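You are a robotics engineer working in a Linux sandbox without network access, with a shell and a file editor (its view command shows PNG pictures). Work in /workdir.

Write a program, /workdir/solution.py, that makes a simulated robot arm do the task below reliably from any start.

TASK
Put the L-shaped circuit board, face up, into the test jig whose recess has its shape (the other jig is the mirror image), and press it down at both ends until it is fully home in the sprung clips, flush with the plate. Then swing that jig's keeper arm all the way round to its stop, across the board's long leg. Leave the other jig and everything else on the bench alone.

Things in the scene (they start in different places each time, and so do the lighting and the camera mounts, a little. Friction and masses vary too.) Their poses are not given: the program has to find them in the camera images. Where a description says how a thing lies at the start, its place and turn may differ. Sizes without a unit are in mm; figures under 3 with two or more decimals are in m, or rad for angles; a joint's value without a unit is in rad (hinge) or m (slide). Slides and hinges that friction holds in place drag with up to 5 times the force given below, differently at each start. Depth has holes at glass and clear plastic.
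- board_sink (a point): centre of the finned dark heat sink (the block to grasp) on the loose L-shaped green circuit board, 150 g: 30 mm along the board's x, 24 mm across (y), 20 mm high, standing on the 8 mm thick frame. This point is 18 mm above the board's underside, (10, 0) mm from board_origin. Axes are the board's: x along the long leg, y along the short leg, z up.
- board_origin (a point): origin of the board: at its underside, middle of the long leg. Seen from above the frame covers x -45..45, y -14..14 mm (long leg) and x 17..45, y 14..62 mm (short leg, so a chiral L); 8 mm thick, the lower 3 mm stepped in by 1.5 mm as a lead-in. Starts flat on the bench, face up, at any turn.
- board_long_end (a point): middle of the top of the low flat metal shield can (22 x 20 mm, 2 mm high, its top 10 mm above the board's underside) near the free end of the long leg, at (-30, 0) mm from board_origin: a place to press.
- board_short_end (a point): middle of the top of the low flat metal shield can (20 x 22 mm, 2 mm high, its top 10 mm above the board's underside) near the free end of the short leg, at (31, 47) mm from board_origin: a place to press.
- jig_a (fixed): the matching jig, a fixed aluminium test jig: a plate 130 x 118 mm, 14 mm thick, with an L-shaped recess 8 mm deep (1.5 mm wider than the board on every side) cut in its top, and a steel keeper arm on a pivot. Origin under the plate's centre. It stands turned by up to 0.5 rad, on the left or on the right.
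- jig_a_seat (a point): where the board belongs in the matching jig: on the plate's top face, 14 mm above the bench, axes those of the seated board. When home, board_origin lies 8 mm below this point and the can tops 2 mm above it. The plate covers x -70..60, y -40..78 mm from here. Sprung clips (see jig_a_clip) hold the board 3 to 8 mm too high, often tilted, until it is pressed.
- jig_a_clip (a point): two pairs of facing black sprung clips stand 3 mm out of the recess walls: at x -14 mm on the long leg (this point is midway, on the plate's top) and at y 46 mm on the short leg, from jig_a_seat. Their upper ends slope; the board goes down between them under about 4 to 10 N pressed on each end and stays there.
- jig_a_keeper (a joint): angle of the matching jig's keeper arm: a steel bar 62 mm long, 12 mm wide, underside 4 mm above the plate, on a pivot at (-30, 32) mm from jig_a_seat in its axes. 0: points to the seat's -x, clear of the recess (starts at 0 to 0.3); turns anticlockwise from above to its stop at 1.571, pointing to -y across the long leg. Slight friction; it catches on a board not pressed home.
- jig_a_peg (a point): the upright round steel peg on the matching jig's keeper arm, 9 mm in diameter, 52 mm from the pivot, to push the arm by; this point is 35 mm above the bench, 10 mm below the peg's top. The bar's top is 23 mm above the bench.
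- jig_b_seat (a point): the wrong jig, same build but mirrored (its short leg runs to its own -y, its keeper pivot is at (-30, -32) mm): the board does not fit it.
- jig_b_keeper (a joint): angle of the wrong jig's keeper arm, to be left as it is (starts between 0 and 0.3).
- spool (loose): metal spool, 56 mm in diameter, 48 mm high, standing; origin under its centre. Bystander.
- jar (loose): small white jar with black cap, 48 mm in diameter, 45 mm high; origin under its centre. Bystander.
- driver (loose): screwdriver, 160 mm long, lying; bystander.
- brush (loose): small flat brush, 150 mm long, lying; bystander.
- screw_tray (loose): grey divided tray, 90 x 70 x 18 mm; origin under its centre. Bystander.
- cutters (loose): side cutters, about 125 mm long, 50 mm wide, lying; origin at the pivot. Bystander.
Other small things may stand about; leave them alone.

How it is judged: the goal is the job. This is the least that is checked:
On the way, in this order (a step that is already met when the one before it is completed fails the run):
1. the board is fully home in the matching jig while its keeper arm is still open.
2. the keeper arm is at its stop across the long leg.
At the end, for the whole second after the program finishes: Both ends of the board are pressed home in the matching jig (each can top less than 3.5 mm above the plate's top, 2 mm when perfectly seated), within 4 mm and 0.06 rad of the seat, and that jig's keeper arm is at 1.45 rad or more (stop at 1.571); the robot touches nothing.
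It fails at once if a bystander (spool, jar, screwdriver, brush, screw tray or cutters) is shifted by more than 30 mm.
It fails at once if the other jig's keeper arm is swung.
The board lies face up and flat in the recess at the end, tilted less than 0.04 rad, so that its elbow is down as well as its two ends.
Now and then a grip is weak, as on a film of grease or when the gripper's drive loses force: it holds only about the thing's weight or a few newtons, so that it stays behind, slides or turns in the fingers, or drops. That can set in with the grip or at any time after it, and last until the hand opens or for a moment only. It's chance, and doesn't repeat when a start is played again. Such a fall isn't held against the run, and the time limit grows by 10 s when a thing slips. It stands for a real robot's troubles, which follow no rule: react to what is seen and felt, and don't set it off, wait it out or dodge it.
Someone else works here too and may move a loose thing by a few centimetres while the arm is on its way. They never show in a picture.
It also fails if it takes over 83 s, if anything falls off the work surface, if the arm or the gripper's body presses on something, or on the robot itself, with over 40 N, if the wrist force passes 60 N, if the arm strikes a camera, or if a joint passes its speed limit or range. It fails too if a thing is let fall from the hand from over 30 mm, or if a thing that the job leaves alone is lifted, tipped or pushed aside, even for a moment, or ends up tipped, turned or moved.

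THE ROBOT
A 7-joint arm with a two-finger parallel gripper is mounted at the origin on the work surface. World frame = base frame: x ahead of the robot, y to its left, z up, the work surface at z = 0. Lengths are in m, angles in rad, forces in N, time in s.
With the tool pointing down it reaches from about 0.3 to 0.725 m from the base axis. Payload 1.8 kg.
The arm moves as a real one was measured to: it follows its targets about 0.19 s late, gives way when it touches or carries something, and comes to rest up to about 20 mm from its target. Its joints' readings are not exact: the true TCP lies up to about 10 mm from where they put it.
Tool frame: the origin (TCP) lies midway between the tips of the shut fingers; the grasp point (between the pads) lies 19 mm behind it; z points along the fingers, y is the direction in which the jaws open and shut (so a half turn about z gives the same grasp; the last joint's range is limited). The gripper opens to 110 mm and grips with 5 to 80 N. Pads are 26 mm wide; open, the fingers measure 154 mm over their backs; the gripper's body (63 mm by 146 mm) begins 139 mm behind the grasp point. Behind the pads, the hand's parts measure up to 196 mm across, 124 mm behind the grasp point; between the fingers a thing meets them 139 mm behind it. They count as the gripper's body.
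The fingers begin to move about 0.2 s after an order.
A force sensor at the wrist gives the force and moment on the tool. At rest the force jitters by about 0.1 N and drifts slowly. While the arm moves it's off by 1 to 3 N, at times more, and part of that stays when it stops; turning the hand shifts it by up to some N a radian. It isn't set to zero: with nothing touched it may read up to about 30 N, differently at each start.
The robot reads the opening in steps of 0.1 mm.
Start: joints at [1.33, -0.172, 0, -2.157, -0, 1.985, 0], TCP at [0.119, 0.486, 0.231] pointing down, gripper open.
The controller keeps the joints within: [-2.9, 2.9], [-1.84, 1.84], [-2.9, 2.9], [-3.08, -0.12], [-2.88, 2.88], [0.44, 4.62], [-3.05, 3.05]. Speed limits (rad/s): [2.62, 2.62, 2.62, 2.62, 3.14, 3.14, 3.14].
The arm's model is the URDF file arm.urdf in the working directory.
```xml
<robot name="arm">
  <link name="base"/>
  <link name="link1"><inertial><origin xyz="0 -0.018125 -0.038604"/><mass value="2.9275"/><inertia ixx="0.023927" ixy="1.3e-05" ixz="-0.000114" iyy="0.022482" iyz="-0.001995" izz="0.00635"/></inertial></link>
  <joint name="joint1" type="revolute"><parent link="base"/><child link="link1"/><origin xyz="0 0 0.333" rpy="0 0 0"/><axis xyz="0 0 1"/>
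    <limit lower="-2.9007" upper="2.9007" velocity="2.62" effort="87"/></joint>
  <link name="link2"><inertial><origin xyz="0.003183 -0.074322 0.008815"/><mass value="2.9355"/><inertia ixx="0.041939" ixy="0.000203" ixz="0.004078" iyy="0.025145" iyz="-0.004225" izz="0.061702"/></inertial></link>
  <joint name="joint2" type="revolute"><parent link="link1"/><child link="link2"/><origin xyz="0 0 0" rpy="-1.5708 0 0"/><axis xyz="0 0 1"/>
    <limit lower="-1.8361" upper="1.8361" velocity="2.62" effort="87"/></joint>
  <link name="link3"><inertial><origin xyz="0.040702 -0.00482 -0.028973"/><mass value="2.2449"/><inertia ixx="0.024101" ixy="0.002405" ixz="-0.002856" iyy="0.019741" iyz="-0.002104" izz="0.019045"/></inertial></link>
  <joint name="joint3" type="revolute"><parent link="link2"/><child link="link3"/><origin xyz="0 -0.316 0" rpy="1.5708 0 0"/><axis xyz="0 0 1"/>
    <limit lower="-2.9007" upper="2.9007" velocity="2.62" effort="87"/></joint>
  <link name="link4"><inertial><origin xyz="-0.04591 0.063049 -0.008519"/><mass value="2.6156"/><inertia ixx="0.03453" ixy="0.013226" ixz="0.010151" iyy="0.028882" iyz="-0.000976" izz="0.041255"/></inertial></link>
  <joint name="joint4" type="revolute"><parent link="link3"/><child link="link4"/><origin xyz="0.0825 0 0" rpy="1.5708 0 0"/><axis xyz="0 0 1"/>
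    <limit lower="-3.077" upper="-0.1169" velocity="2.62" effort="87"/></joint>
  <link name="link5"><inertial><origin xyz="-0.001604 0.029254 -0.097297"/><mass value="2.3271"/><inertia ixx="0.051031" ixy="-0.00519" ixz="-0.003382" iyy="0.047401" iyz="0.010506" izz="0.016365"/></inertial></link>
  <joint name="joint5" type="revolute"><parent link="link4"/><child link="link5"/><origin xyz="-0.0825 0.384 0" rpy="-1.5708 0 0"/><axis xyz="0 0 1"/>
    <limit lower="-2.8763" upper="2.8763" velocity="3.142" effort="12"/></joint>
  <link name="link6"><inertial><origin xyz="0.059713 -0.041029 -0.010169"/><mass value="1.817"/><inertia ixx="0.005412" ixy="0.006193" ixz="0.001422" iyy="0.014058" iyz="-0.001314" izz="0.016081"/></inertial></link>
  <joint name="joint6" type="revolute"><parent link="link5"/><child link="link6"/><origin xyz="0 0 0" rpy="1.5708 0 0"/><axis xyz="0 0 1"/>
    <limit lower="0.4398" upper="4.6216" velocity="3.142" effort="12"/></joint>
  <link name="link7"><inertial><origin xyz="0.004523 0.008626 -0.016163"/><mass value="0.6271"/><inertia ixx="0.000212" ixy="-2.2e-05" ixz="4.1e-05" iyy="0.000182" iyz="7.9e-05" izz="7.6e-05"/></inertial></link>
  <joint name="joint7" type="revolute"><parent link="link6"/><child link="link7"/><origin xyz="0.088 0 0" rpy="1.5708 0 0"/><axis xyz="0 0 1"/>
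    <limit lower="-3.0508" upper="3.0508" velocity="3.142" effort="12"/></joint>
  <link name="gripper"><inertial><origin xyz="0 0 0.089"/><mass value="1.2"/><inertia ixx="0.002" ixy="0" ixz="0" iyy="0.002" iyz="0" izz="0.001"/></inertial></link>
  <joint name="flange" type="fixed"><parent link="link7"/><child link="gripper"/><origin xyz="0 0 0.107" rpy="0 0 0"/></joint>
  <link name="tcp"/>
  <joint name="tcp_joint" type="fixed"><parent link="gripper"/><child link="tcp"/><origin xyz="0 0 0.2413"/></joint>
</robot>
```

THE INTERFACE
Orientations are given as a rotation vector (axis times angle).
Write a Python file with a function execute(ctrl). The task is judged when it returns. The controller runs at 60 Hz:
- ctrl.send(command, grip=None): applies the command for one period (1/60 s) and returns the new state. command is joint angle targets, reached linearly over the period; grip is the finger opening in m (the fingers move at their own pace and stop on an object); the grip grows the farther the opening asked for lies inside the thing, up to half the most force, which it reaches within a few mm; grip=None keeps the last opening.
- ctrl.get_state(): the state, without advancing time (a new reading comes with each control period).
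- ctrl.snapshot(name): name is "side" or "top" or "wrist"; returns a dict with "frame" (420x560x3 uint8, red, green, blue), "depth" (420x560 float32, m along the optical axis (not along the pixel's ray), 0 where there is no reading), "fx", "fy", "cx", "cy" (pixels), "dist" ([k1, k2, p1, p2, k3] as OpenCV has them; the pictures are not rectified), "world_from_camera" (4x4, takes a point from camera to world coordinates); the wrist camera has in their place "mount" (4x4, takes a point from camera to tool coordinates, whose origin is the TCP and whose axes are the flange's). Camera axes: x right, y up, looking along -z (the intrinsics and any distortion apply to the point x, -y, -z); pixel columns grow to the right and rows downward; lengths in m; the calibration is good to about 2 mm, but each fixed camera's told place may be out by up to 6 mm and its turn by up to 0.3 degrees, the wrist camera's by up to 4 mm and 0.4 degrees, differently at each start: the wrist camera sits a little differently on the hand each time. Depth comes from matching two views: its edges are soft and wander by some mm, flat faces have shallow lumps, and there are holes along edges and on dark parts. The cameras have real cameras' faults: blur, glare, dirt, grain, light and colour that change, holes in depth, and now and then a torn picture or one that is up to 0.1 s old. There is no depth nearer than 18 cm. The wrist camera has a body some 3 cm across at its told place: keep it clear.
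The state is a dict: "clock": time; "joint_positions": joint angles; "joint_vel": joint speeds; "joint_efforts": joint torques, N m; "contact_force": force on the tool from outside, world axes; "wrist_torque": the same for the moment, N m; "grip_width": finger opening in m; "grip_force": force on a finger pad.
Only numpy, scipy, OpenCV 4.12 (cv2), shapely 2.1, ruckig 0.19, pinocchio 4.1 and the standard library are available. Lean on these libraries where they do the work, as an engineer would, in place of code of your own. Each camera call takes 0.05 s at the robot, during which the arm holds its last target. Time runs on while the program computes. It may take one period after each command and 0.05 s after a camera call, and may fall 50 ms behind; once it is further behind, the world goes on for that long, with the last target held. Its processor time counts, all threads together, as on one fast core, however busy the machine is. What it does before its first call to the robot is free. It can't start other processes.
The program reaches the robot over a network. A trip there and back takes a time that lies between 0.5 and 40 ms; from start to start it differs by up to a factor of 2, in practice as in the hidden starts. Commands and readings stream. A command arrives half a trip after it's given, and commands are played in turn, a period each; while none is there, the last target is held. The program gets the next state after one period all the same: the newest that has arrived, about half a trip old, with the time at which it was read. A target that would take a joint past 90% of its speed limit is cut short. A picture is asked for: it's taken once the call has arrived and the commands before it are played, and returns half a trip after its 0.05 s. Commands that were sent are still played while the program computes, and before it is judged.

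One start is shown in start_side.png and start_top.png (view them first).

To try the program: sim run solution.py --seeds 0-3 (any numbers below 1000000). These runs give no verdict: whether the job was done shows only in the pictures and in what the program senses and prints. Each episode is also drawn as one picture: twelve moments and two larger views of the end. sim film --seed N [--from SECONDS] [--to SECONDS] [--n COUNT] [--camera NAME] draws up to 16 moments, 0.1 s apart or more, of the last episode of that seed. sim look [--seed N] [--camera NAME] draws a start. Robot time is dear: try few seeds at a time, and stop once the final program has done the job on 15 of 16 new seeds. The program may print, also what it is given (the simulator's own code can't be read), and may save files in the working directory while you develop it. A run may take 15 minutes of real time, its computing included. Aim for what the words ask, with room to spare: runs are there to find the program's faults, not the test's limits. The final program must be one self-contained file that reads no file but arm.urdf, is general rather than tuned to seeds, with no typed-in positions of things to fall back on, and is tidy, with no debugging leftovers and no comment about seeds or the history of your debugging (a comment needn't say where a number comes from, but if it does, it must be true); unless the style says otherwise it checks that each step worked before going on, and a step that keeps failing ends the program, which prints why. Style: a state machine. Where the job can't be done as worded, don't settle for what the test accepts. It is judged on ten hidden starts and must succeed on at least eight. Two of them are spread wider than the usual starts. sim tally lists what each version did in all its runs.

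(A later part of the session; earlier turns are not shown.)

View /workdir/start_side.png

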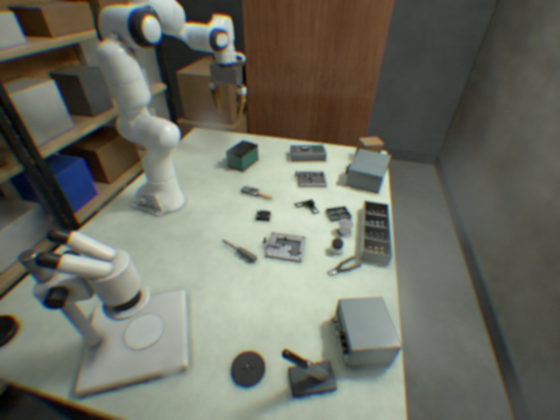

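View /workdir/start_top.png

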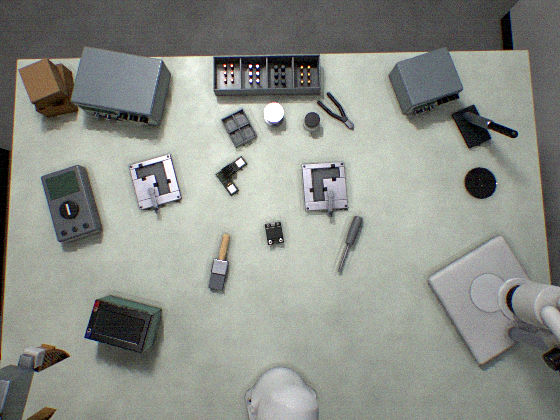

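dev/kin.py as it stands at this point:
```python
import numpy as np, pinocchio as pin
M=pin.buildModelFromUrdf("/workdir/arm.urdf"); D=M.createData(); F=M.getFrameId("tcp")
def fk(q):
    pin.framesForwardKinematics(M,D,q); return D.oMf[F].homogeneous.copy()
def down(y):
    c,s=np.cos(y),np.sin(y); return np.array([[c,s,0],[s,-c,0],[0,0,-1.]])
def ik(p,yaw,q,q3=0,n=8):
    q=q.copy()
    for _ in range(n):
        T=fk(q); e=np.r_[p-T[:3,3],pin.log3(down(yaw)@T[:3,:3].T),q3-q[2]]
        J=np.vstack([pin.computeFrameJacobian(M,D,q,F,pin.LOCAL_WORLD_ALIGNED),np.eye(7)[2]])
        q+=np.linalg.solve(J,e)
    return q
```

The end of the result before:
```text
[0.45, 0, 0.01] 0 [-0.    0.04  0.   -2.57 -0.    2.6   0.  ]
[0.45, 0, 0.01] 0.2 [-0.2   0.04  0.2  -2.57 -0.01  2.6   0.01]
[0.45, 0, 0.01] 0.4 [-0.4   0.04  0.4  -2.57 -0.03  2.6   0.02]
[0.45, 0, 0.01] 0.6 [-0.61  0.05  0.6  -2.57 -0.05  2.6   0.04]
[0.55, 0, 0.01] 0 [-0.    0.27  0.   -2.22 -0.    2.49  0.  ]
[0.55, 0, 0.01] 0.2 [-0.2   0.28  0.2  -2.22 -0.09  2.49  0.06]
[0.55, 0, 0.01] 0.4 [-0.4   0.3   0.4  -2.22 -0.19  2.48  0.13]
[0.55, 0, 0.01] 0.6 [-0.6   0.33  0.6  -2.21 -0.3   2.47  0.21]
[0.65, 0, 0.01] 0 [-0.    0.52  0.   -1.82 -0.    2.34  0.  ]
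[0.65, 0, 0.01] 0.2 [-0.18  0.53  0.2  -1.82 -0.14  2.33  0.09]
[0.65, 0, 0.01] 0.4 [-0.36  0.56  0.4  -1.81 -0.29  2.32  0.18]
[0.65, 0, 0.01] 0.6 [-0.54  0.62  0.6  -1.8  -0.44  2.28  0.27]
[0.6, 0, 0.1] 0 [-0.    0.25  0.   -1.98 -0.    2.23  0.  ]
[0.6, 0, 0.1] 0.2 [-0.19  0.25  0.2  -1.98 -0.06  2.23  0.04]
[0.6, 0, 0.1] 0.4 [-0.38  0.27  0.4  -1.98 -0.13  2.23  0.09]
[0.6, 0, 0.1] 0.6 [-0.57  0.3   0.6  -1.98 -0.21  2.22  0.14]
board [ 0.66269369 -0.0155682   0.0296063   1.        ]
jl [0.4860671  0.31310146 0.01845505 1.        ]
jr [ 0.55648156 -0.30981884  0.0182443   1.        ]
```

```bash
cd /workdir; cat dev/kin.py > dev/probe1.py; cat >> dev/probe1.py <<'E'
import pickle
def execute(ctrl):
    log=[];pics=[]
    s=ctrl.get_state(); st=dict(q=s['joint_positions'].copy(),yaw=1.33); st['p']=fk(st['q'])[:3,3]
    def send(g=None):
        s=ctrl.send(st['q'],g); log.append((st['q'].copy(),s)); return s
    def go(p,yaw,T,wait=1.0,g=None):
        p=np.array(p);p0,y0=st['p'],st['yaw'];n=int(T*60)
        for i in range(1,n+1):
            u=i/n;u=u**3*(10-15*u+6*u*u)
            st['q']=ik(p0+(p-p0)*u,y0+(yaw-y0)*u,st['q'],0,2);send(g)
        st['p'],st['yaw']=p,yaw
        for i in range(int(wait*60)): s=send(g)
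        if wait: print(p,yaw,((fk(s['joint_positions'])[:3,3]-p)*1e3).round(1),((s['joint_positions']-st['q'])*1e3).round(1),s['contact_force'].round(1),s['grip_width'])
    def snap(n='wrist'): pics.append((n,ctrl.snapshot(n),ctrl.get_state()))
    snap('top');snap()
    go([.486,.313,.15],-.5,2.2);snap()
    go([.486,.313,.08],-.5,1,g=.024);snap()
    go([.66,-.015,.12],-.9,2,g=.06);snap()
    go([.66,-.015,.06],-.9,1,g=.06);snap()
    go([.66,-.015,.06],-.9,.1,g=0);snap()
    for k in range(6): go(st['p']+[.001,0,0],-.9,.1,.5)
    for k in range(6): go(st['p']+[0,.001,0],-.9,.1,.5)
    for k in range(6): go(st['p']+[0,0,.001],-.9,.1,.5)
    go([.556,-.31,.12],0,2,g=.11);snap();snap('side');snap('top')
    pickle.dump((log,pics),open('/workdir/data/p1.pkl','wb'))
E
sim run dev/probe1.py --seeds 0
python - <<'E'
import pickle,cv2,numpy as np
log,pics=pickle.load(open('data/p1.pkl','rb'))
W=[p[1] for p in pics if p[0]=='wrist'][1:]
ims=[cv2.resize(w['frame'][...,::-1],None,fx=1.5,fy=1.5,interpolation=cv2.INTER_CUBIC) for w in W]
cv2.imwrite('data/a.png',np.vstack([np.hstack(ims[i:i+2]) for i in (0,2,4)]))
def dv(D):
    z=cv2.applyColorMap(np.clip((D-np.median(D)+.08)/.12*255,0,255).astype('u1'),cv2.COLORMAP_TURBO);z[D==0]=0;return z
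ims=[dv(w['depth']) for w in W]
cv2.imwrite('data/b.png',np.vstack([np.hstack(ims[i:i+3]) for i in (0,3)]))
E
python -c "import matplotlib"
```

View /workdir/data/a.png

View /workdir/data/b.png

```text
seed 0: ran (27.1 s, 0.06 s of it while the program computed)
  peaks (forces smoothed over 0.04 s; joint_speed as a share of its limit): {'wrist_N': 1.17, 'joint_speed': 0.42}
  printed:
    [0.486 0.313 0.15 ] -0.5 [-5.9 -4.5 -4.7] [ 17.6  -8.2 -18.1 -21.8   0.    5.  -21.3] [ 3.8  2.3 -8.2] 0.11055000000000001
    [0.486 0.313 0.08 ] -0.5 [-1.8 -2.4 -4.6] [ 17.6  13.  -18.1   9.4   0.  -13.3 -20.9] [ 3.7  2.5 -7.8] 0.02398
    [ 0.66  -0.015  0.12 ] -0.9 [-1.2 -0.4 -5.4] [ 18.3 -11.  -18.1 -34.7   0.   37.1  19.3] [ 3.4  2.3 -7.9] 0.05995
    [ 0.66  -0.015  0.06 ] -0.9 [-2.6 -0.7 -4.8] [ 18.3  12.7 -18.   10.5   0.  -13.1  19.3] [ 3.3  1.7 -7.7] 0.05995
    [ 0.66  -0.015  0.06 ] -0.9 [-2.6 -0.7 -4.8] [ 18.3  12.7 -18.1  10.5   0.  -13.1  19.3] [ 3.2  1.6 -7.7] 0.00044
    [ 0.661 -0.015  0.06 ] -0.9 [-3.6 -0.7 -4.8] [ 18.3   9.8 -18.1   5.9   0.  -11.3  19.3] [ 3.3  1.7 -7.8] 0.00044
    [ 0.662 -0.015  0.06 ] -0.9 [-4.6 -0.7 -4.8] [ 18.2   6.9 -18.    1.2   0.   -9.5  19.2] [ 3.3  1.8 -7.8] 0.00044
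    [ 0.663 -0.015  0.06 ] -0.9 [-5.6 -0.7 -4.8] [ 18.2   4.1 -18.1  -3.5   0.   -7.8  19.2] [ 3.2  1.7 -7.7] 0.00044
    [ 0.664 -0.015  0.06 ] -0.9 [-6.6 -0.7 -4.8] [ 18.2   1.1 -18.   -8.2  -0.   -6.   19.2] [ 3.3  1.8 -7.8] 0.00044
    [ 0.665 -0.015  0.06 ] -0.9 [-7.6 -0.7 -4.8] [ 18.1  -1.8 -18.  -12.9  -0.   -4.2  19.2] [ 3.2  1.8 -7.9] 0.00044
    [ 0.666 -0.015  0.06 ] -0.9 [-8.4 -0.7 -4.7] [ 18.1  -4.7 -18.  -17.3   0.   -2.4  19.1] [ 3.1  1.8 -7.7] 0.00044
    [ 0.666 -0.014  0.06 ] -0.9 [-8.4 -1.1 -4.7] [ 16.6  -4.6 -17.2 -17.1  -0.   -2.4  17.6] [ 3.4  2.  -7.8] 0.00044
    [ 0.666 -0.013  0.06 ] -0.9 [-8.4 -1.3 -4.7] [ 15.1  -4.6 -16.  -17.1   0.   -2.4  16.1] [ 3.2  1.9 -7.8] 0.00044
    [ 0.666 -0.012  0.06 ] -0.9 [-8.4 -1.5 -4.7] [ 13.6  -4.5 -14.9 -17.    0.   -2.5  14.6] [ 3.4  1.9 -7.9] 0.00044
    [ 0.666 -0.011  0.06 ] -0.9 [-8.4 -1.7 -4.7] [ 12.1  -4.5 -13.8 -16.9   0.   -2.5  13.1] [ 3.1  1.6 -8.1] 0.00044
    [ 0.666 -0.01   0.06 ] -0.9 [-8.4 -1.9 -4.7] [ 10.6  -4.4 -12.6 -16.8   0.   -2.5  11.6] [ 3.4  1.7 -8. ] 0.00044
    [ 0.666 -0.009  0.06 ] -0.9 [-8.3 -2.1 -4.7] [  9.1  -4.3 -11.6 -16.7   0.   -2.6  10.1] [ 3.3  1.8 -8. ] 0.00044
    [ 0.666 -0.009  0.061] -0.9 [-7.7 -2.1 -5.1] [  9.1  -3.  -11.5 -16.1   0.   -0.6  10.1] [ 3.2  1.9 -8.1] 0.00044
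    [ 0.666 -0.009  0.062] -0.9 [-7.  -2.1 -5.6] [  9.1  -1.7 -11.6 -15.4  -0.    1.4  10.1] [ 3.1  1.9 -7.9] 0.00044
    [ 0.666 -0.009  0.063] -0.9 [-6.4 -2.1 -6. ] [  9.1  -0.3 -11.5 -14.8   0.    3.4  10.1] [ 3.4  1.9 -8.2] 0.00044
    [ 0.666 -0.009  0.064] -0.9 [-5.7 -2.1 -6.4] [  9.1   1.  -11.6 -14.2   0.    5.3  10.1] [ 3.3  2.  -7.9] 0.00044
    [ 0.666 -0.009  0.065] -0.9 [-5.  -2.1 -6.9] [  9.1   2.3 -11.6 -13.5   0.    7.3  10.1] [ 3.4  2.2 -8. ] 0.00044
    [ 0.666 -0.009  0.066] -0.9 [-4.4 -2.2 -7.3] [  9.1   3.6 -11.6 -12.9  -0.    9.3  10.1] [ 3.4  2.1 -8.1] 0.00044
    [ 0.556 -0.31   0.12 ] 0 [  3.3  -1.6 -11.2] [ 16.5  14.  -15.2 -12.1   0.   36.2  23.2] [ 3.7  3.5 -7.9] 0.11
seed 0 drawn, picture: /workdir/pics/film_2_0.png
1 run
Traceback (most recent call last):
  File "<string>", line 1, in <module>
    import matplotlib
ModuleNotFoundError: No module named 'matplotlib'
```

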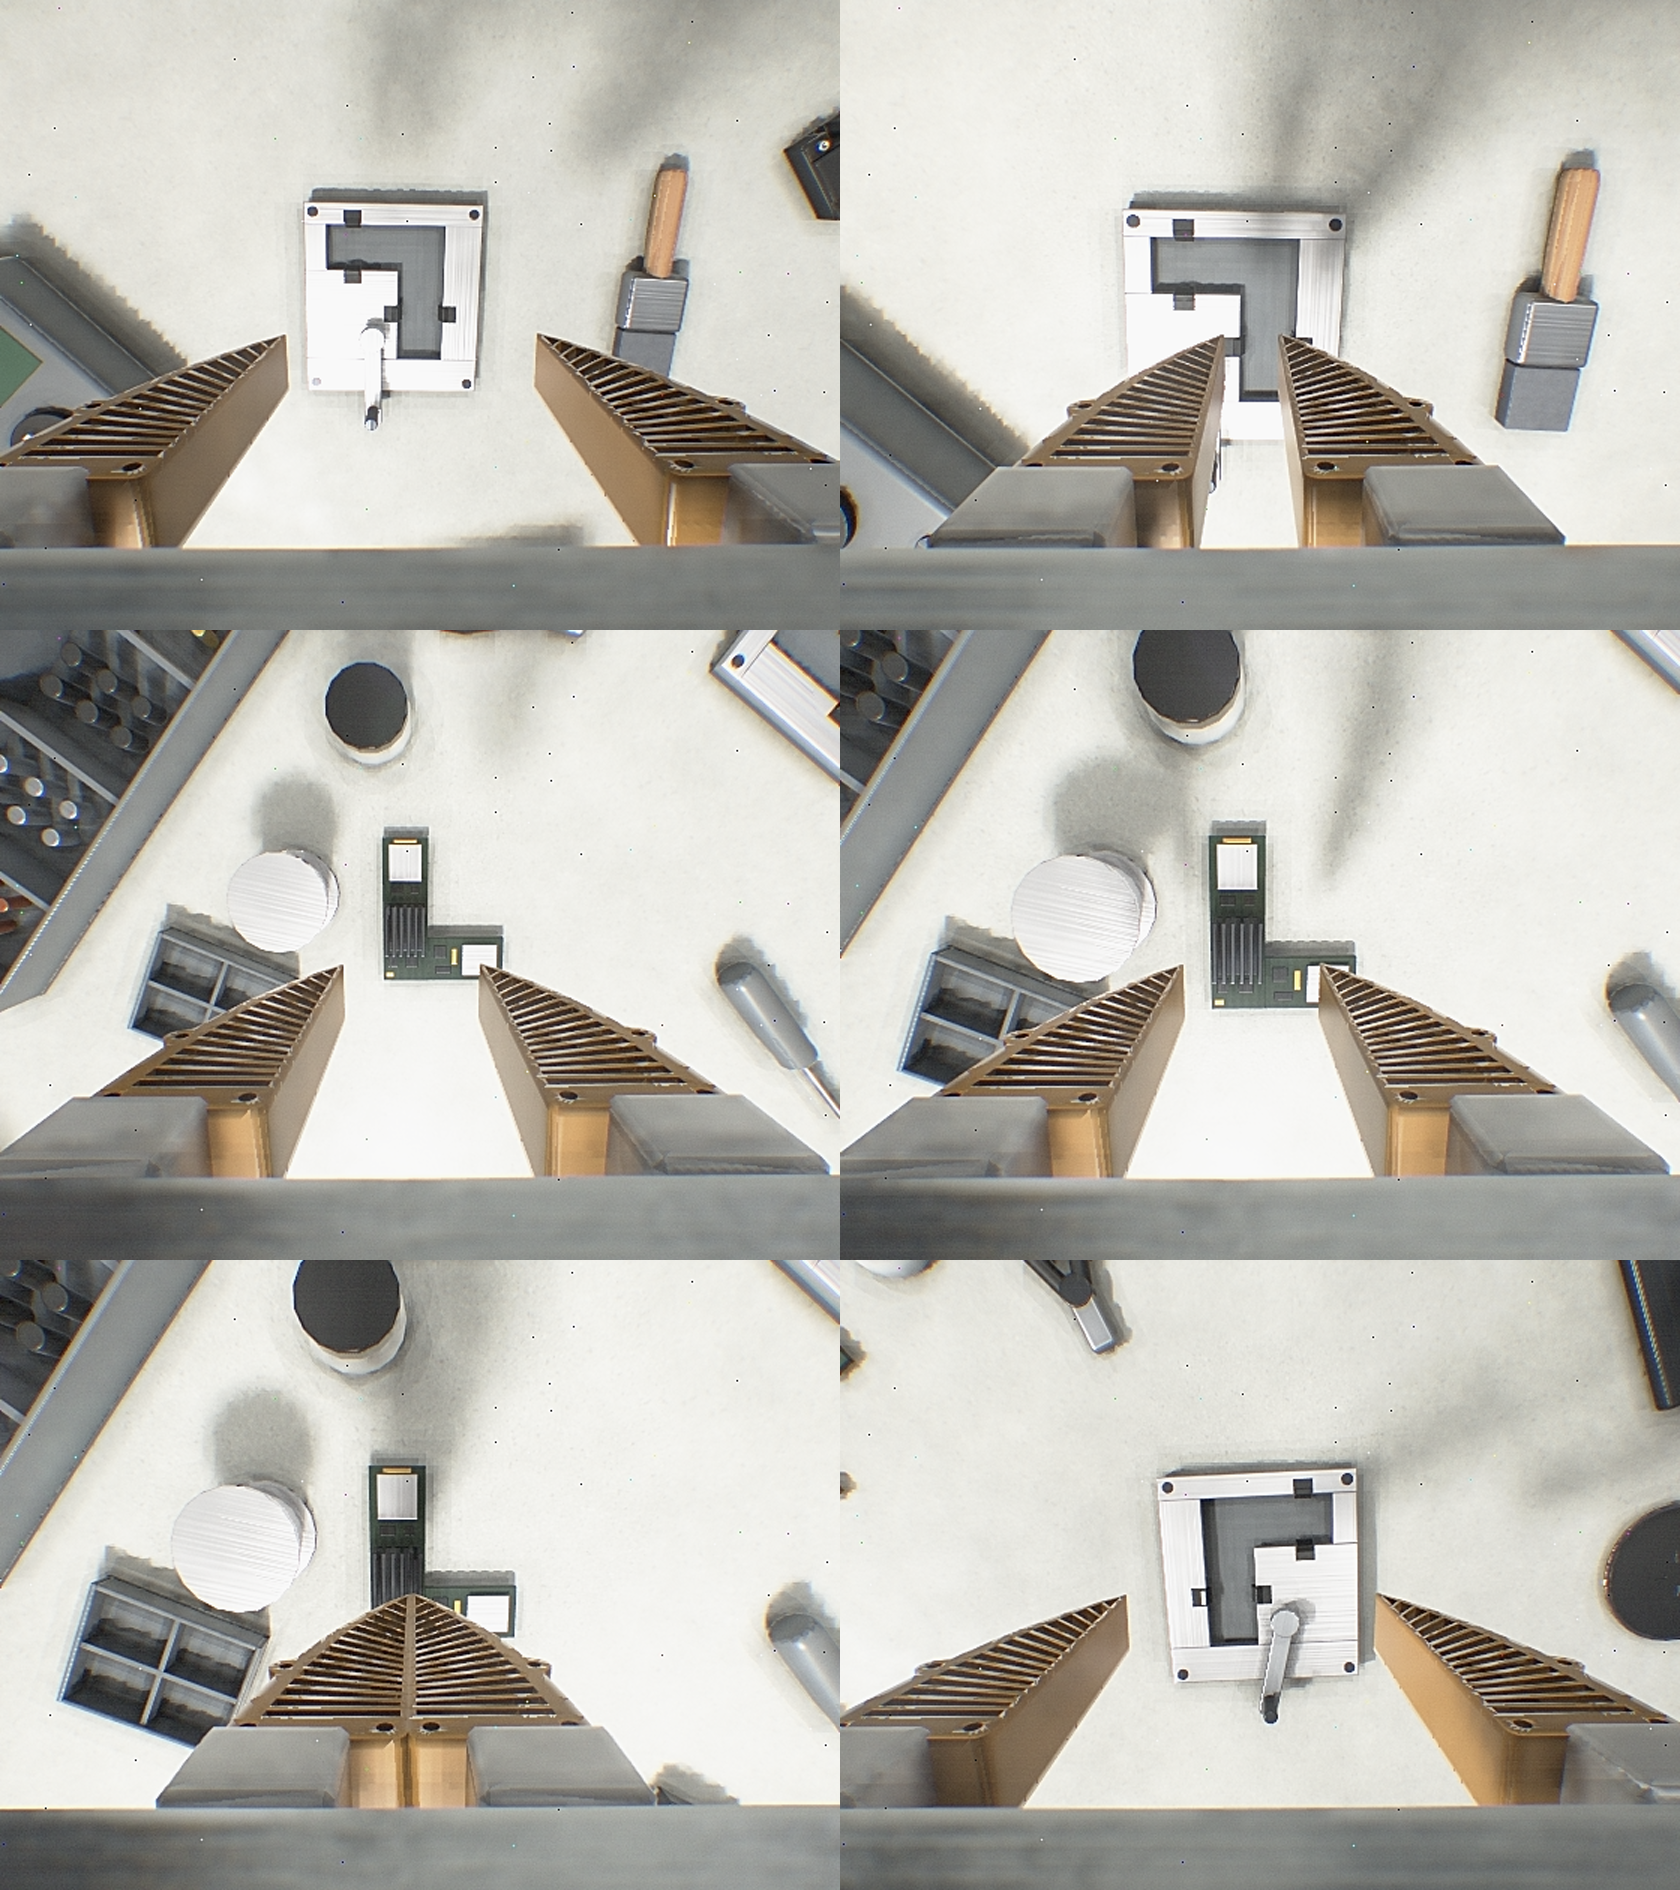

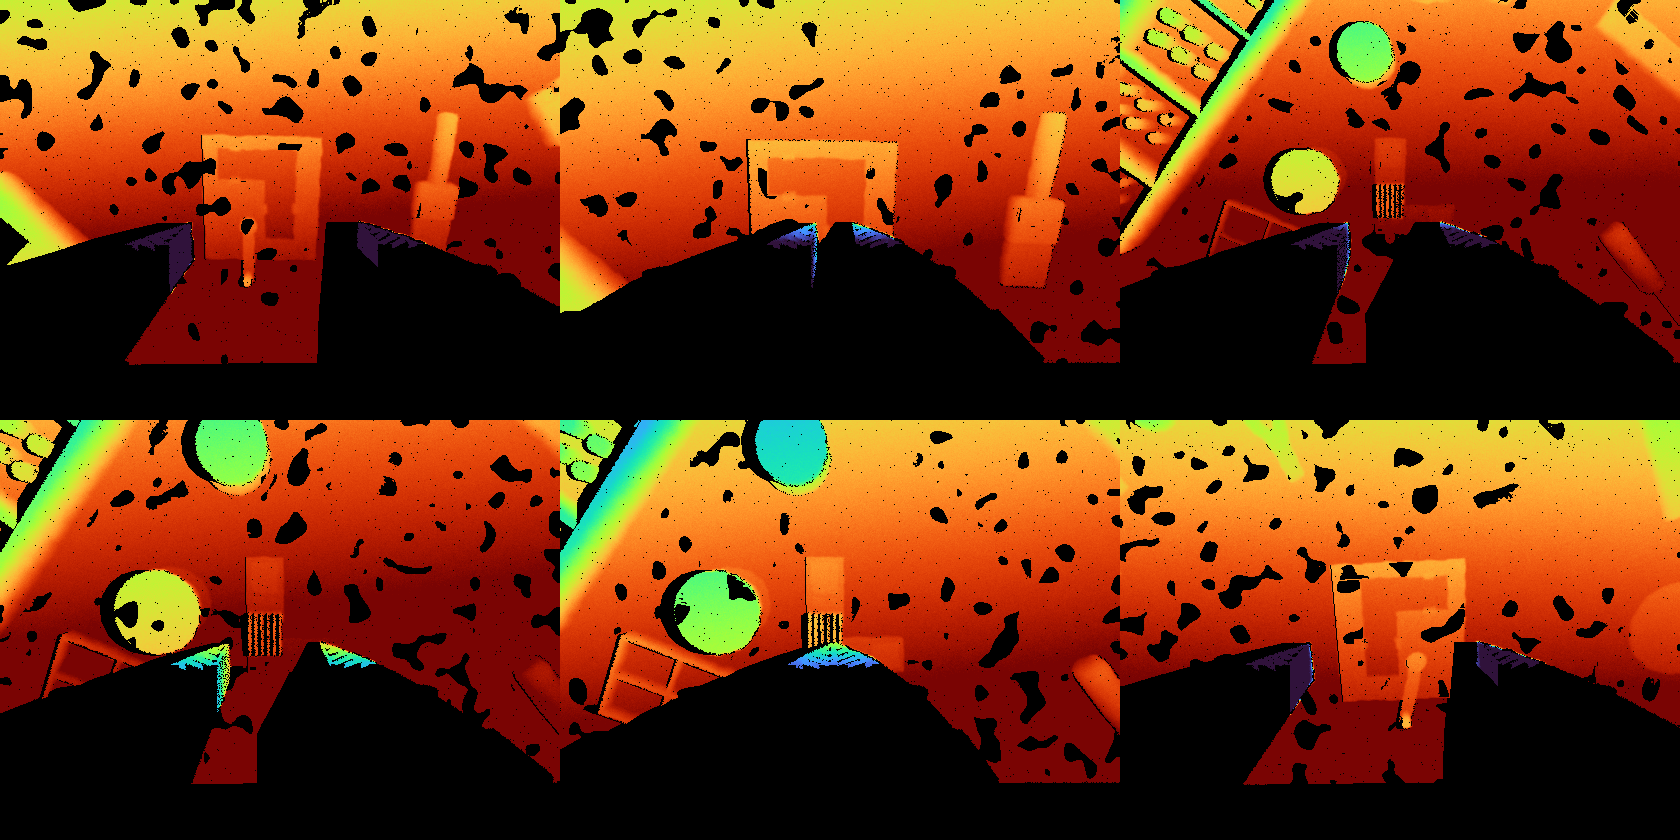

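```bash
cd /workdir; cat > dev/plot.py <<'E'
import cv2,numpy as np
def plot(rows,t,out,W=1600,H=220):
    ims=[]
    C=[(0,0,220),(0,160,0),(220,0,0),(0,0,0),(200,0,200),(0,170,200),(120,120,120)]
    for name,ys in rows:
        ys=np.atleast_2d(ys);im=np.full((H,W,3),255,'u1');lo,hi=np.nanmin(ys),np.nanmax(ys)+1e-9
        X=(t-t[0])/(t[-1]-t[0])*(W-1)
        for k in range(int(t[0])+1,int(t[-1])+1):
            x=int((k-t[0])/(t[-1]-t[0])*W);cv2.line(im,(x,0),(x,H),(230,)*3);cv2.putText(im,str(k),(x,H-3),0,.35,(0,0,0))
        y0=int(H-5-(0-lo)/(hi-lo)*(H-10));cv2.line(im,(0,y0),(W,y0),(180,)*3)
        for y,c in zip(ys,C): cv2.polylines(im,[np.c_[X,H-5-(y-lo)/(hi-lo)*(H-10)].astype('i4')],False,c,1,cv2.LINE_AA)
        cv2.putText(im,f"{name} [{lo:.3g},{hi:.3g}]",(5,14),0,.5,(0,0,0));im[-1]=0;ims.append(im)
    cv2.imwrite(out,np.vstack(ims))
E
python - <<'E'
import sys;sys.path.insert(0,'dev')
from plot import *;import pickle
from kin import *
log,pics=pickle.load(open('data/p1.pkl','rb'))
t=np.array([s['clock'] for _,s in log]);qd=np.array([q for q,_ in log]);q=np.array([s['joint_positions'] for _,s in log]);v=np.array([s['joint_vel'] for _,s in log]);tau=np.array([s['joint_efforts'] for _,s in log])
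g=np.array([pin.computeGeneralizedGravity(M,D,x).copy() for x in q])
print(np.unique(np.diff(t).round(3),return_counts=True))
plot([(f'j{j+1}',[(qd-q)[:,j],v[:,j]*.1,(tau-g)[:,j]*.01]) for j in range(7)],t,'data/a.png')
for j in range(7):
  for dl in (0,1,2,3,4):
    e=(np.roll(qd,dl,0)-q)[:,j];m=abs(v[:,j])>.02;a=np.gradient(v[:,j])*60
    if m.sum()<10: continue
    A=np.c_[v[:,j],np.sign(v[:,j]),np.ones(len(t)),a][m];c=np.linalg.lstsq(A,e[m])[0];print(j+1,dl,c.round(4),(A@c-e[m]).std().round(4))
print(q[-30:].std(0),v[-10:].std(0))
E
```

View /workdir/data/a.png

```text
(array([0.017, 0.075, 0.083]), array([1500,    1,    4]))
1 0 [ 0.1872  0.0104 -0.0104  0.0208] 0.0032
1 1 [ 0.173   0.01   -0.01    0.0179] 0.0031
1 2 [ 0.1586  0.0097 -0.0097  0.0152] 0.0031
1 3 [ 0.1438  0.0094 -0.0094  0.0127] 0.003
1 4 [ 0.1287  0.0092 -0.0092  0.0105] 0.003
2 0 [ 0.2574  0.0127 -0.0144  0.0289] 0.0115
2 1 [ 0.2468  0.0125 -0.0147  0.0258] 0.0111
2 2 [ 0.2354  0.0123 -0.0149  0.0228] 0.0107
2 3 [ 0.2233  0.0121 -0.0152  0.0199] 0.0104
2 4 [ 0.2104  0.012  -0.0154  0.0171] 0.0101
3 0 [ 0.7872 -0.0135  0.0135  0.0055] 0.0033
3 1 [ 0.7872 -0.0135  0.0135  0.0055] 0.0033
3 2 [ 0.7872 -0.0135  0.0135  0.0055] 0.0033
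3 3 [ 0.7872 -0.0135  0.0135  0.0055] 0.0033
3 4 [ 0.7872 -0.0135  0.0135  0.0055] 0.0033
4 0 [0.2682 0.0165 0.0042 0.0231] 0.0108
4 1 [0.2583 0.0159 0.0036 0.0195] 0.0106
4 2 [0.2476 0.0153 0.003  0.0161] 0.0105
4 3 [0.2362 0.0147 0.0025 0.0128] 0.0104
4 4 [0.224  0.0142 0.002  0.0096] 0.0103
6 0 [ 0.2038  0.0225 -0.0137  0.0178] 0.0081
6 1 [ 0.1941  0.0219 -0.0137  0.0156] 0.0079
6 2 [ 0.1837  0.0214 -0.0136  0.0134] 0.0077
6 3 [ 0.1726  0.021  -0.0136  0.0114] 0.0075
6 4 [ 0.1608  0.0205 -0.0136  0.0094] 0.0074
7 0 [0.2092 0.0226 0.0038 0.0168] 0.0059
7 1 [0.1938 0.0221 0.0037 0.0136] 0.0057
7 2 [0.1781 0.0217 0.0035 0.0107] 0.0055
7 3 [0.1622 0.0214 0.0034 0.008 ] 0.0054
7 4 [0.1461 0.0212 0.0033 0.0055] 0.0053
[8.76880911e-06 9.83079366e-06 9.55109886e-06 1.15508363e-05
 1.29614169e-05 8.52070463e-06 4.34248276e-05] [0.00080223 0.00071149 0.00054631 0.00088114 0.00047711 0.00066492
 0.00078789]
```

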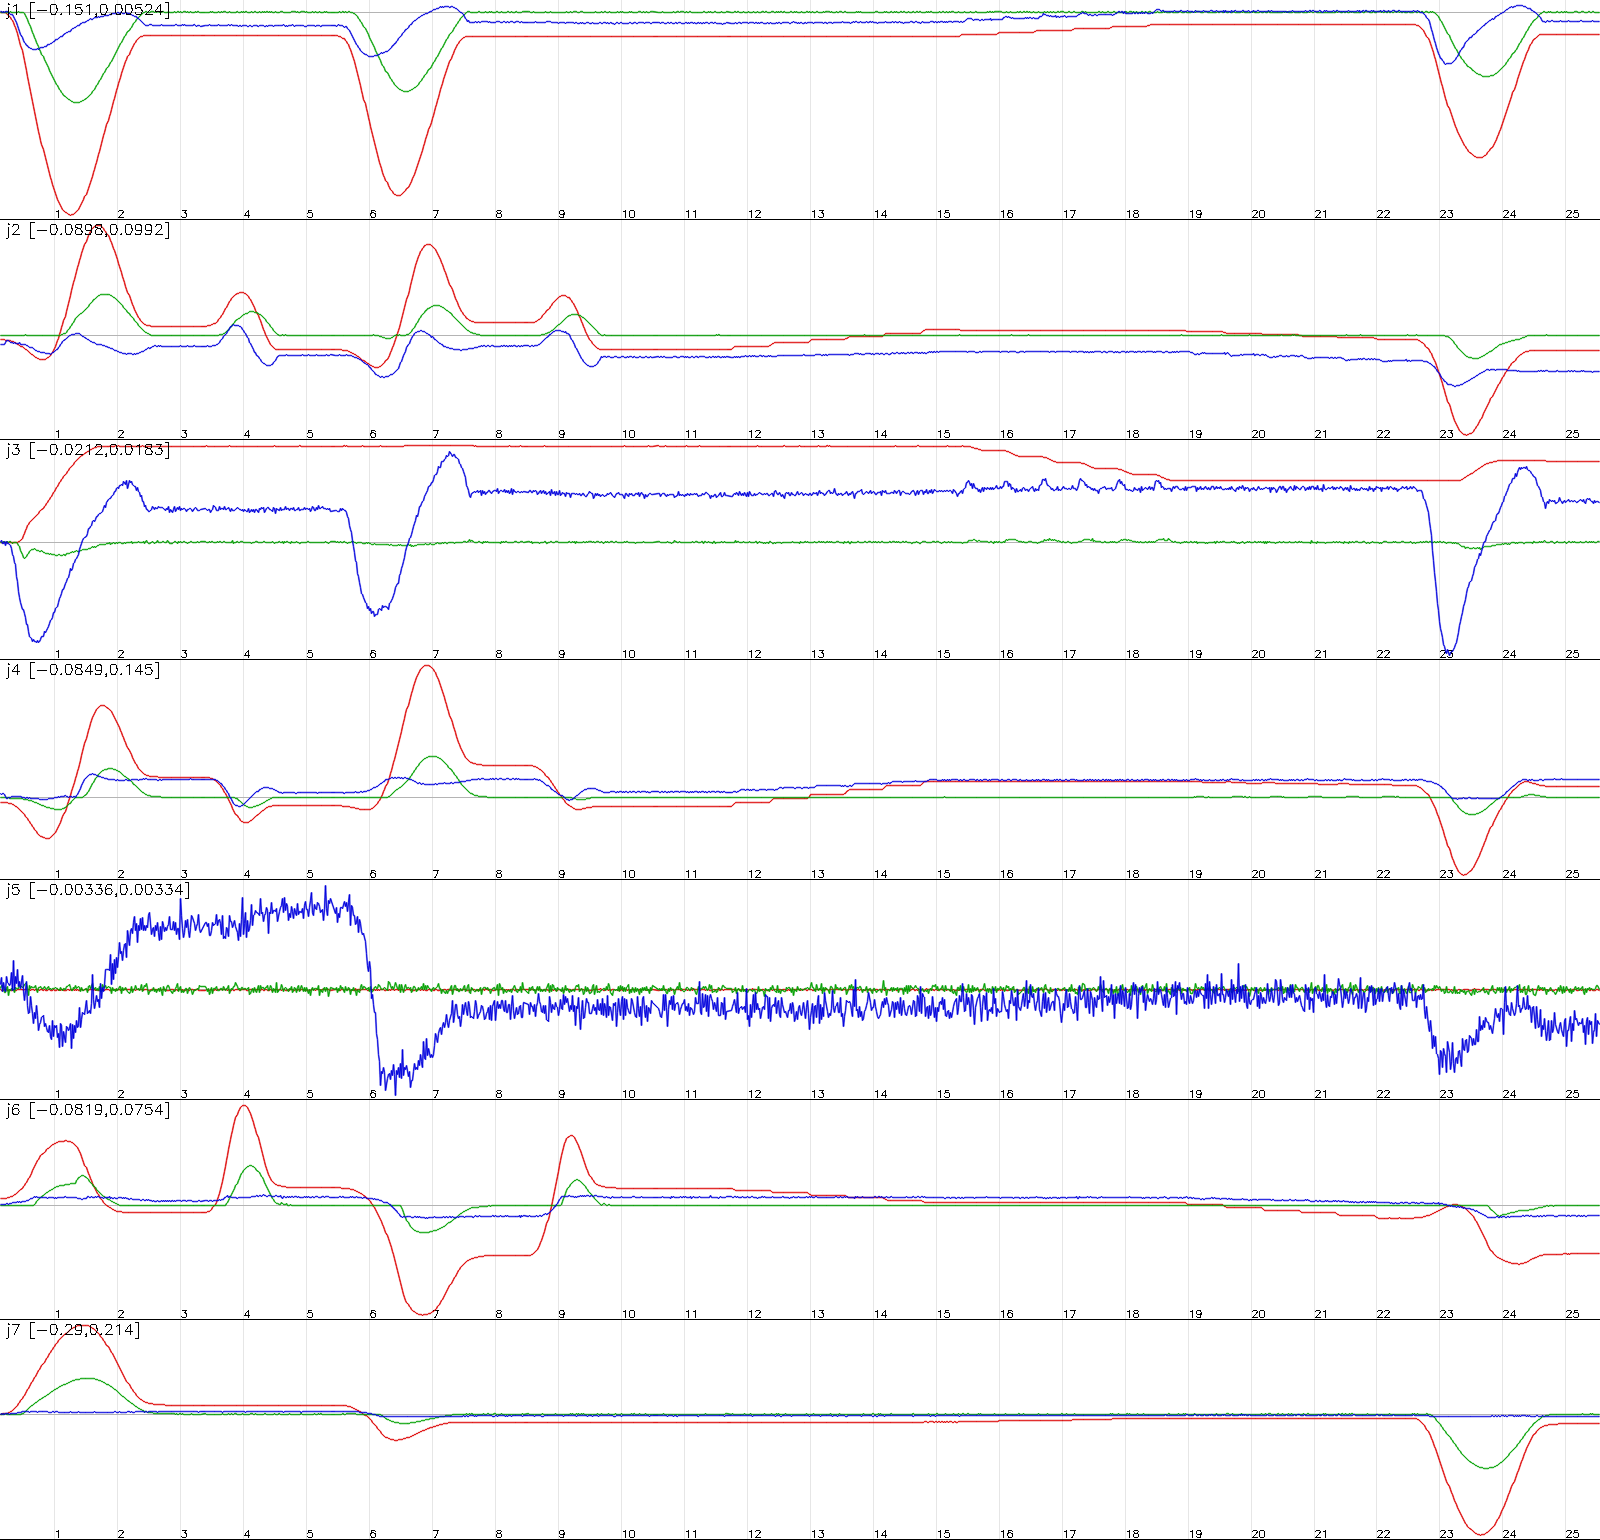

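```bash
cd /workdir; cat > dev/ident.py <<'E'
import sys;sys.path.insert(0,'dev')
import pickle
from kin import *
from scipy.signal import savgol_filter as sg
log,pics=pickle.load(open('data/p1.pkl','rb'))
t=np.array([s['clock'] for _,s in log]);qd=np.array([q for q,_ in log]);q=np.array([s['joint_positions'] for _,s in log]);v=np.array([s['joint_vel'] for _,s in log]);tau=np.array([s['joint_efforts'] for _,s in log])
a=sg(v,7,2,deriv=1,delta=1/60,axis=0)
dyn=np.array([pin.rnea(M,D,q[i],v[i],a[i])-pin.computeGeneralizedGravity(M,D,q[i]) for i in range(len(t))])
for fr in ('gripper','tcp'):
  J=np.array([pin.computeFrameJacobian(M,D,x,M.getFrameId(fr),pin.LOCAL_WORLD_ALIGNED) for x in q])
  Jp=J[:,:3].transpose(0,2,1)@J[:,:3];Jr=J[:,3:].transpose(0,2,1)@J[:,3:]
  Kq=np.array([40,30,50,25,35,25,10.])
  for dl in (1,2,3,4,5,6):
    e=np.roll(qd,dl,0)-q;A=[];b=[];js=[]
    for j in (0,1,3,5,6):
      for i in np.where(abs(v[:,j])>.008)[0]:
        if i<8: continue
        r=np.zeros(5+7*4+3);r[:4]=Jp[i,j]@e[i],Jr[i,j]@e[i],-Jp[i,j]@v[i],-Jr[i,j]@v[i];r[4]=-dyn[i,j]
        r[5+j]=-v[i,j];r[12+j]=-np.sign(v[i,j]);r[19+j]=-1;r[26+j]=-a[i,j];r[33:]=-J[i,:3,j]
        A.append(r);b.append(-Kq[j]*e[i,j]);js.append(j)
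    A=np.array(A);b=np.array(b);c=np.linalg.lstsq(A,b)[0];res=A@c-b;js=np.array(js)
    print(fr,dl,res.std().round(3),c[:5].round(2),'d',c[5:12].round(1),'Fc',c[12:19].round(2),'b',c[19:26].round(2),'arm',c[26:33].round(2),c[33:].round(1))
E
python dev/ident.py
```

```text
gripper 1 0.125 [204.66   6.51  25.05   1.24   0.73] d [ 9.3  7.  -0.   7.2  0.   4.   1.9] Fc [ 0.63  1.13  0.    0.75 -0.    0.65  0.38] b [-0.63  0.63 -0.   -0.66  0.   -0.39  0.04] arm [0.92 0.58 0.   0.64 0.   0.27 0.21] [-0.1 -0.4  3. ]
gripper 2 0.103 [258.36   8.9   30.79   1.58   0.85] d [ 8.5  6.8  0.   6.9 -0.   3.6  1.7] Fc [ 0.68  1.22  0.    0.81 -0.    0.67  0.43] b [-0.68  0.3  -0.   -0.46  0.   -0.34  0.03] arm [0.75 0.47 0.   0.53 0.   0.2  0.18] [-0.1 -0.3  2.8]
gripper 3 0.078 [314.81  11.65  35.43   1.91   0.95] d [ 7.6  6.7  0.   6.5 -0.   3.3  1.6] Fc [ 0.73  1.31 -0.    0.88  0.    0.69  0.48] b [-0.73 -0.07 -0.   -0.24 -0.   -0.29  0.02] arm [0.57 0.36 0.   0.4  0.   0.14 0.15] [-0.1 -0.2  2.6]
gripper 4 0.051 [364.    13.95  37.69   2.09   1.  ] d [6.7 6.7 0.  6.1 0.  2.8 1.4] Fc [ 0.75  1.36 -0.    0.94 -0.    0.7   0.53] b [-0.75 -0.43 -0.   -0.02  0.   -0.25  0.01] arm [0.37 0.25 0.   0.27 0.   0.09 0.1 ] [-0.1 -0.1  2.3]
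gripper 5 0.033 [392.7   14.64  36.46   1.99   0.99] d [ 5.7  6.6 -0.   5.7  0.   2.5  1.2] Fc [ 0.73  1.36 -0.    0.97 -0.    0.71  0.53] b [-0.73 -0.7   0.    0.14 -0.   -0.21 -0.01] arm [0.18 0.15 0.   0.13 0.   0.05 0.05] [-0.1 -0.1  2.1]
gripper 6 0.037 [394.5   13.33  31.89   1.64   0.9 ] d [ 4.7  6.5  0.   5.3 -0.   2.1  1. ] Fc [ 0.66  1.29 -0.    0.97 -0.    0.69  0.5 ] b [-0.66 -0.84 -0.    0.23  0.   -0.19 -0.02] arm [0.03 0.06 0.   0.01 0.   0.03 0.01] [-0.1 -0.2  1.9]
tcp 1 0.128 [84.67  7.19  4.56  1.23  0.41] d [9.7 6.4 0.  7.7 0.  3.4 2.1] Fc [0.74 0.72 0.   0.61 0.   0.74 0.4 ] b [-0.74  0.29  0.   -0.47 -0.   -0.3   0.09] arm [0.57 0.46 0.   0.63 0.   0.27 0.22] [-0.   0.7  1.6]
tcp 2 0.119 [89.04  8.26  4.05  1.31  0.42] d [ 9.1  6.2 -0.   7.5  0.   3.1  1.9] Fc [ 0.73  0.71 -0.    0.6   0.    0.74  0.41] b [-0.73  0.1  -0.   -0.36  0.   -0.28  0.09] arm [0.38 0.36 0.   0.51 0.   0.22 0.18] [-0.   0.8  1.3]
tcp 3 0.114 [91.17  9.1   3.16  1.31  0.42] d [8.5 6.  0.  7.1 0.  2.8 1.8] Fc [ 0.72  0.68  0.    0.59 -0.    0.74  0.42] b [-0.72 -0.07  0.   -0.26 -0.   -0.26  0.08] arm [0.21 0.26 0.   0.39 0.   0.18 0.13] [0.  0.8 1.1]
tcp 4 0.111 [91.07  9.37  2.08  1.21  0.42] d [ 7.8  5.7 -0.   6.8 -0.   2.5  1.6] Fc [ 0.7   0.66 -0.    0.57 -0.    0.73  0.42] b [-0.7  -0.22  0.   -0.16  0.   -0.25  0.08] arm [0.05 0.16 0.   0.27 0.   0.14 0.09] [-0.   0.8  0.8]
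tcp 5 0.112 [89.09  8.81  0.98  1.    0.41] d [ 7.1  5.5  0.   6.4 -0.   2.2  1.4] Fc [0.67 0.63 0.   0.55 0.   0.72 0.4 ] b [-0.67 -0.34 -0.   -0.08  0.   -0.23  0.07] arm [-0.08  0.07  0.    0.17  0.    0.1   0.05] [-0.   0.8  0.7]
tcp 6 0.114 [ 8.585e+01  7.520e+00 -4.000e-02  7.200e-01  3.900e-01] d [ 6.3  5.2 -0.   6.  -0.   1.9  1.3] Fc [ 0.63  0.6  -0.    0.54 -0.    0.69  0.37] b [-0.63 -0.43  0.   -0.01  0.   -0.21  0.07] arm [-0.19 -0.01  0.    0.07  0.    0.06  0.01] [-0.1  0.7  0.5]
```

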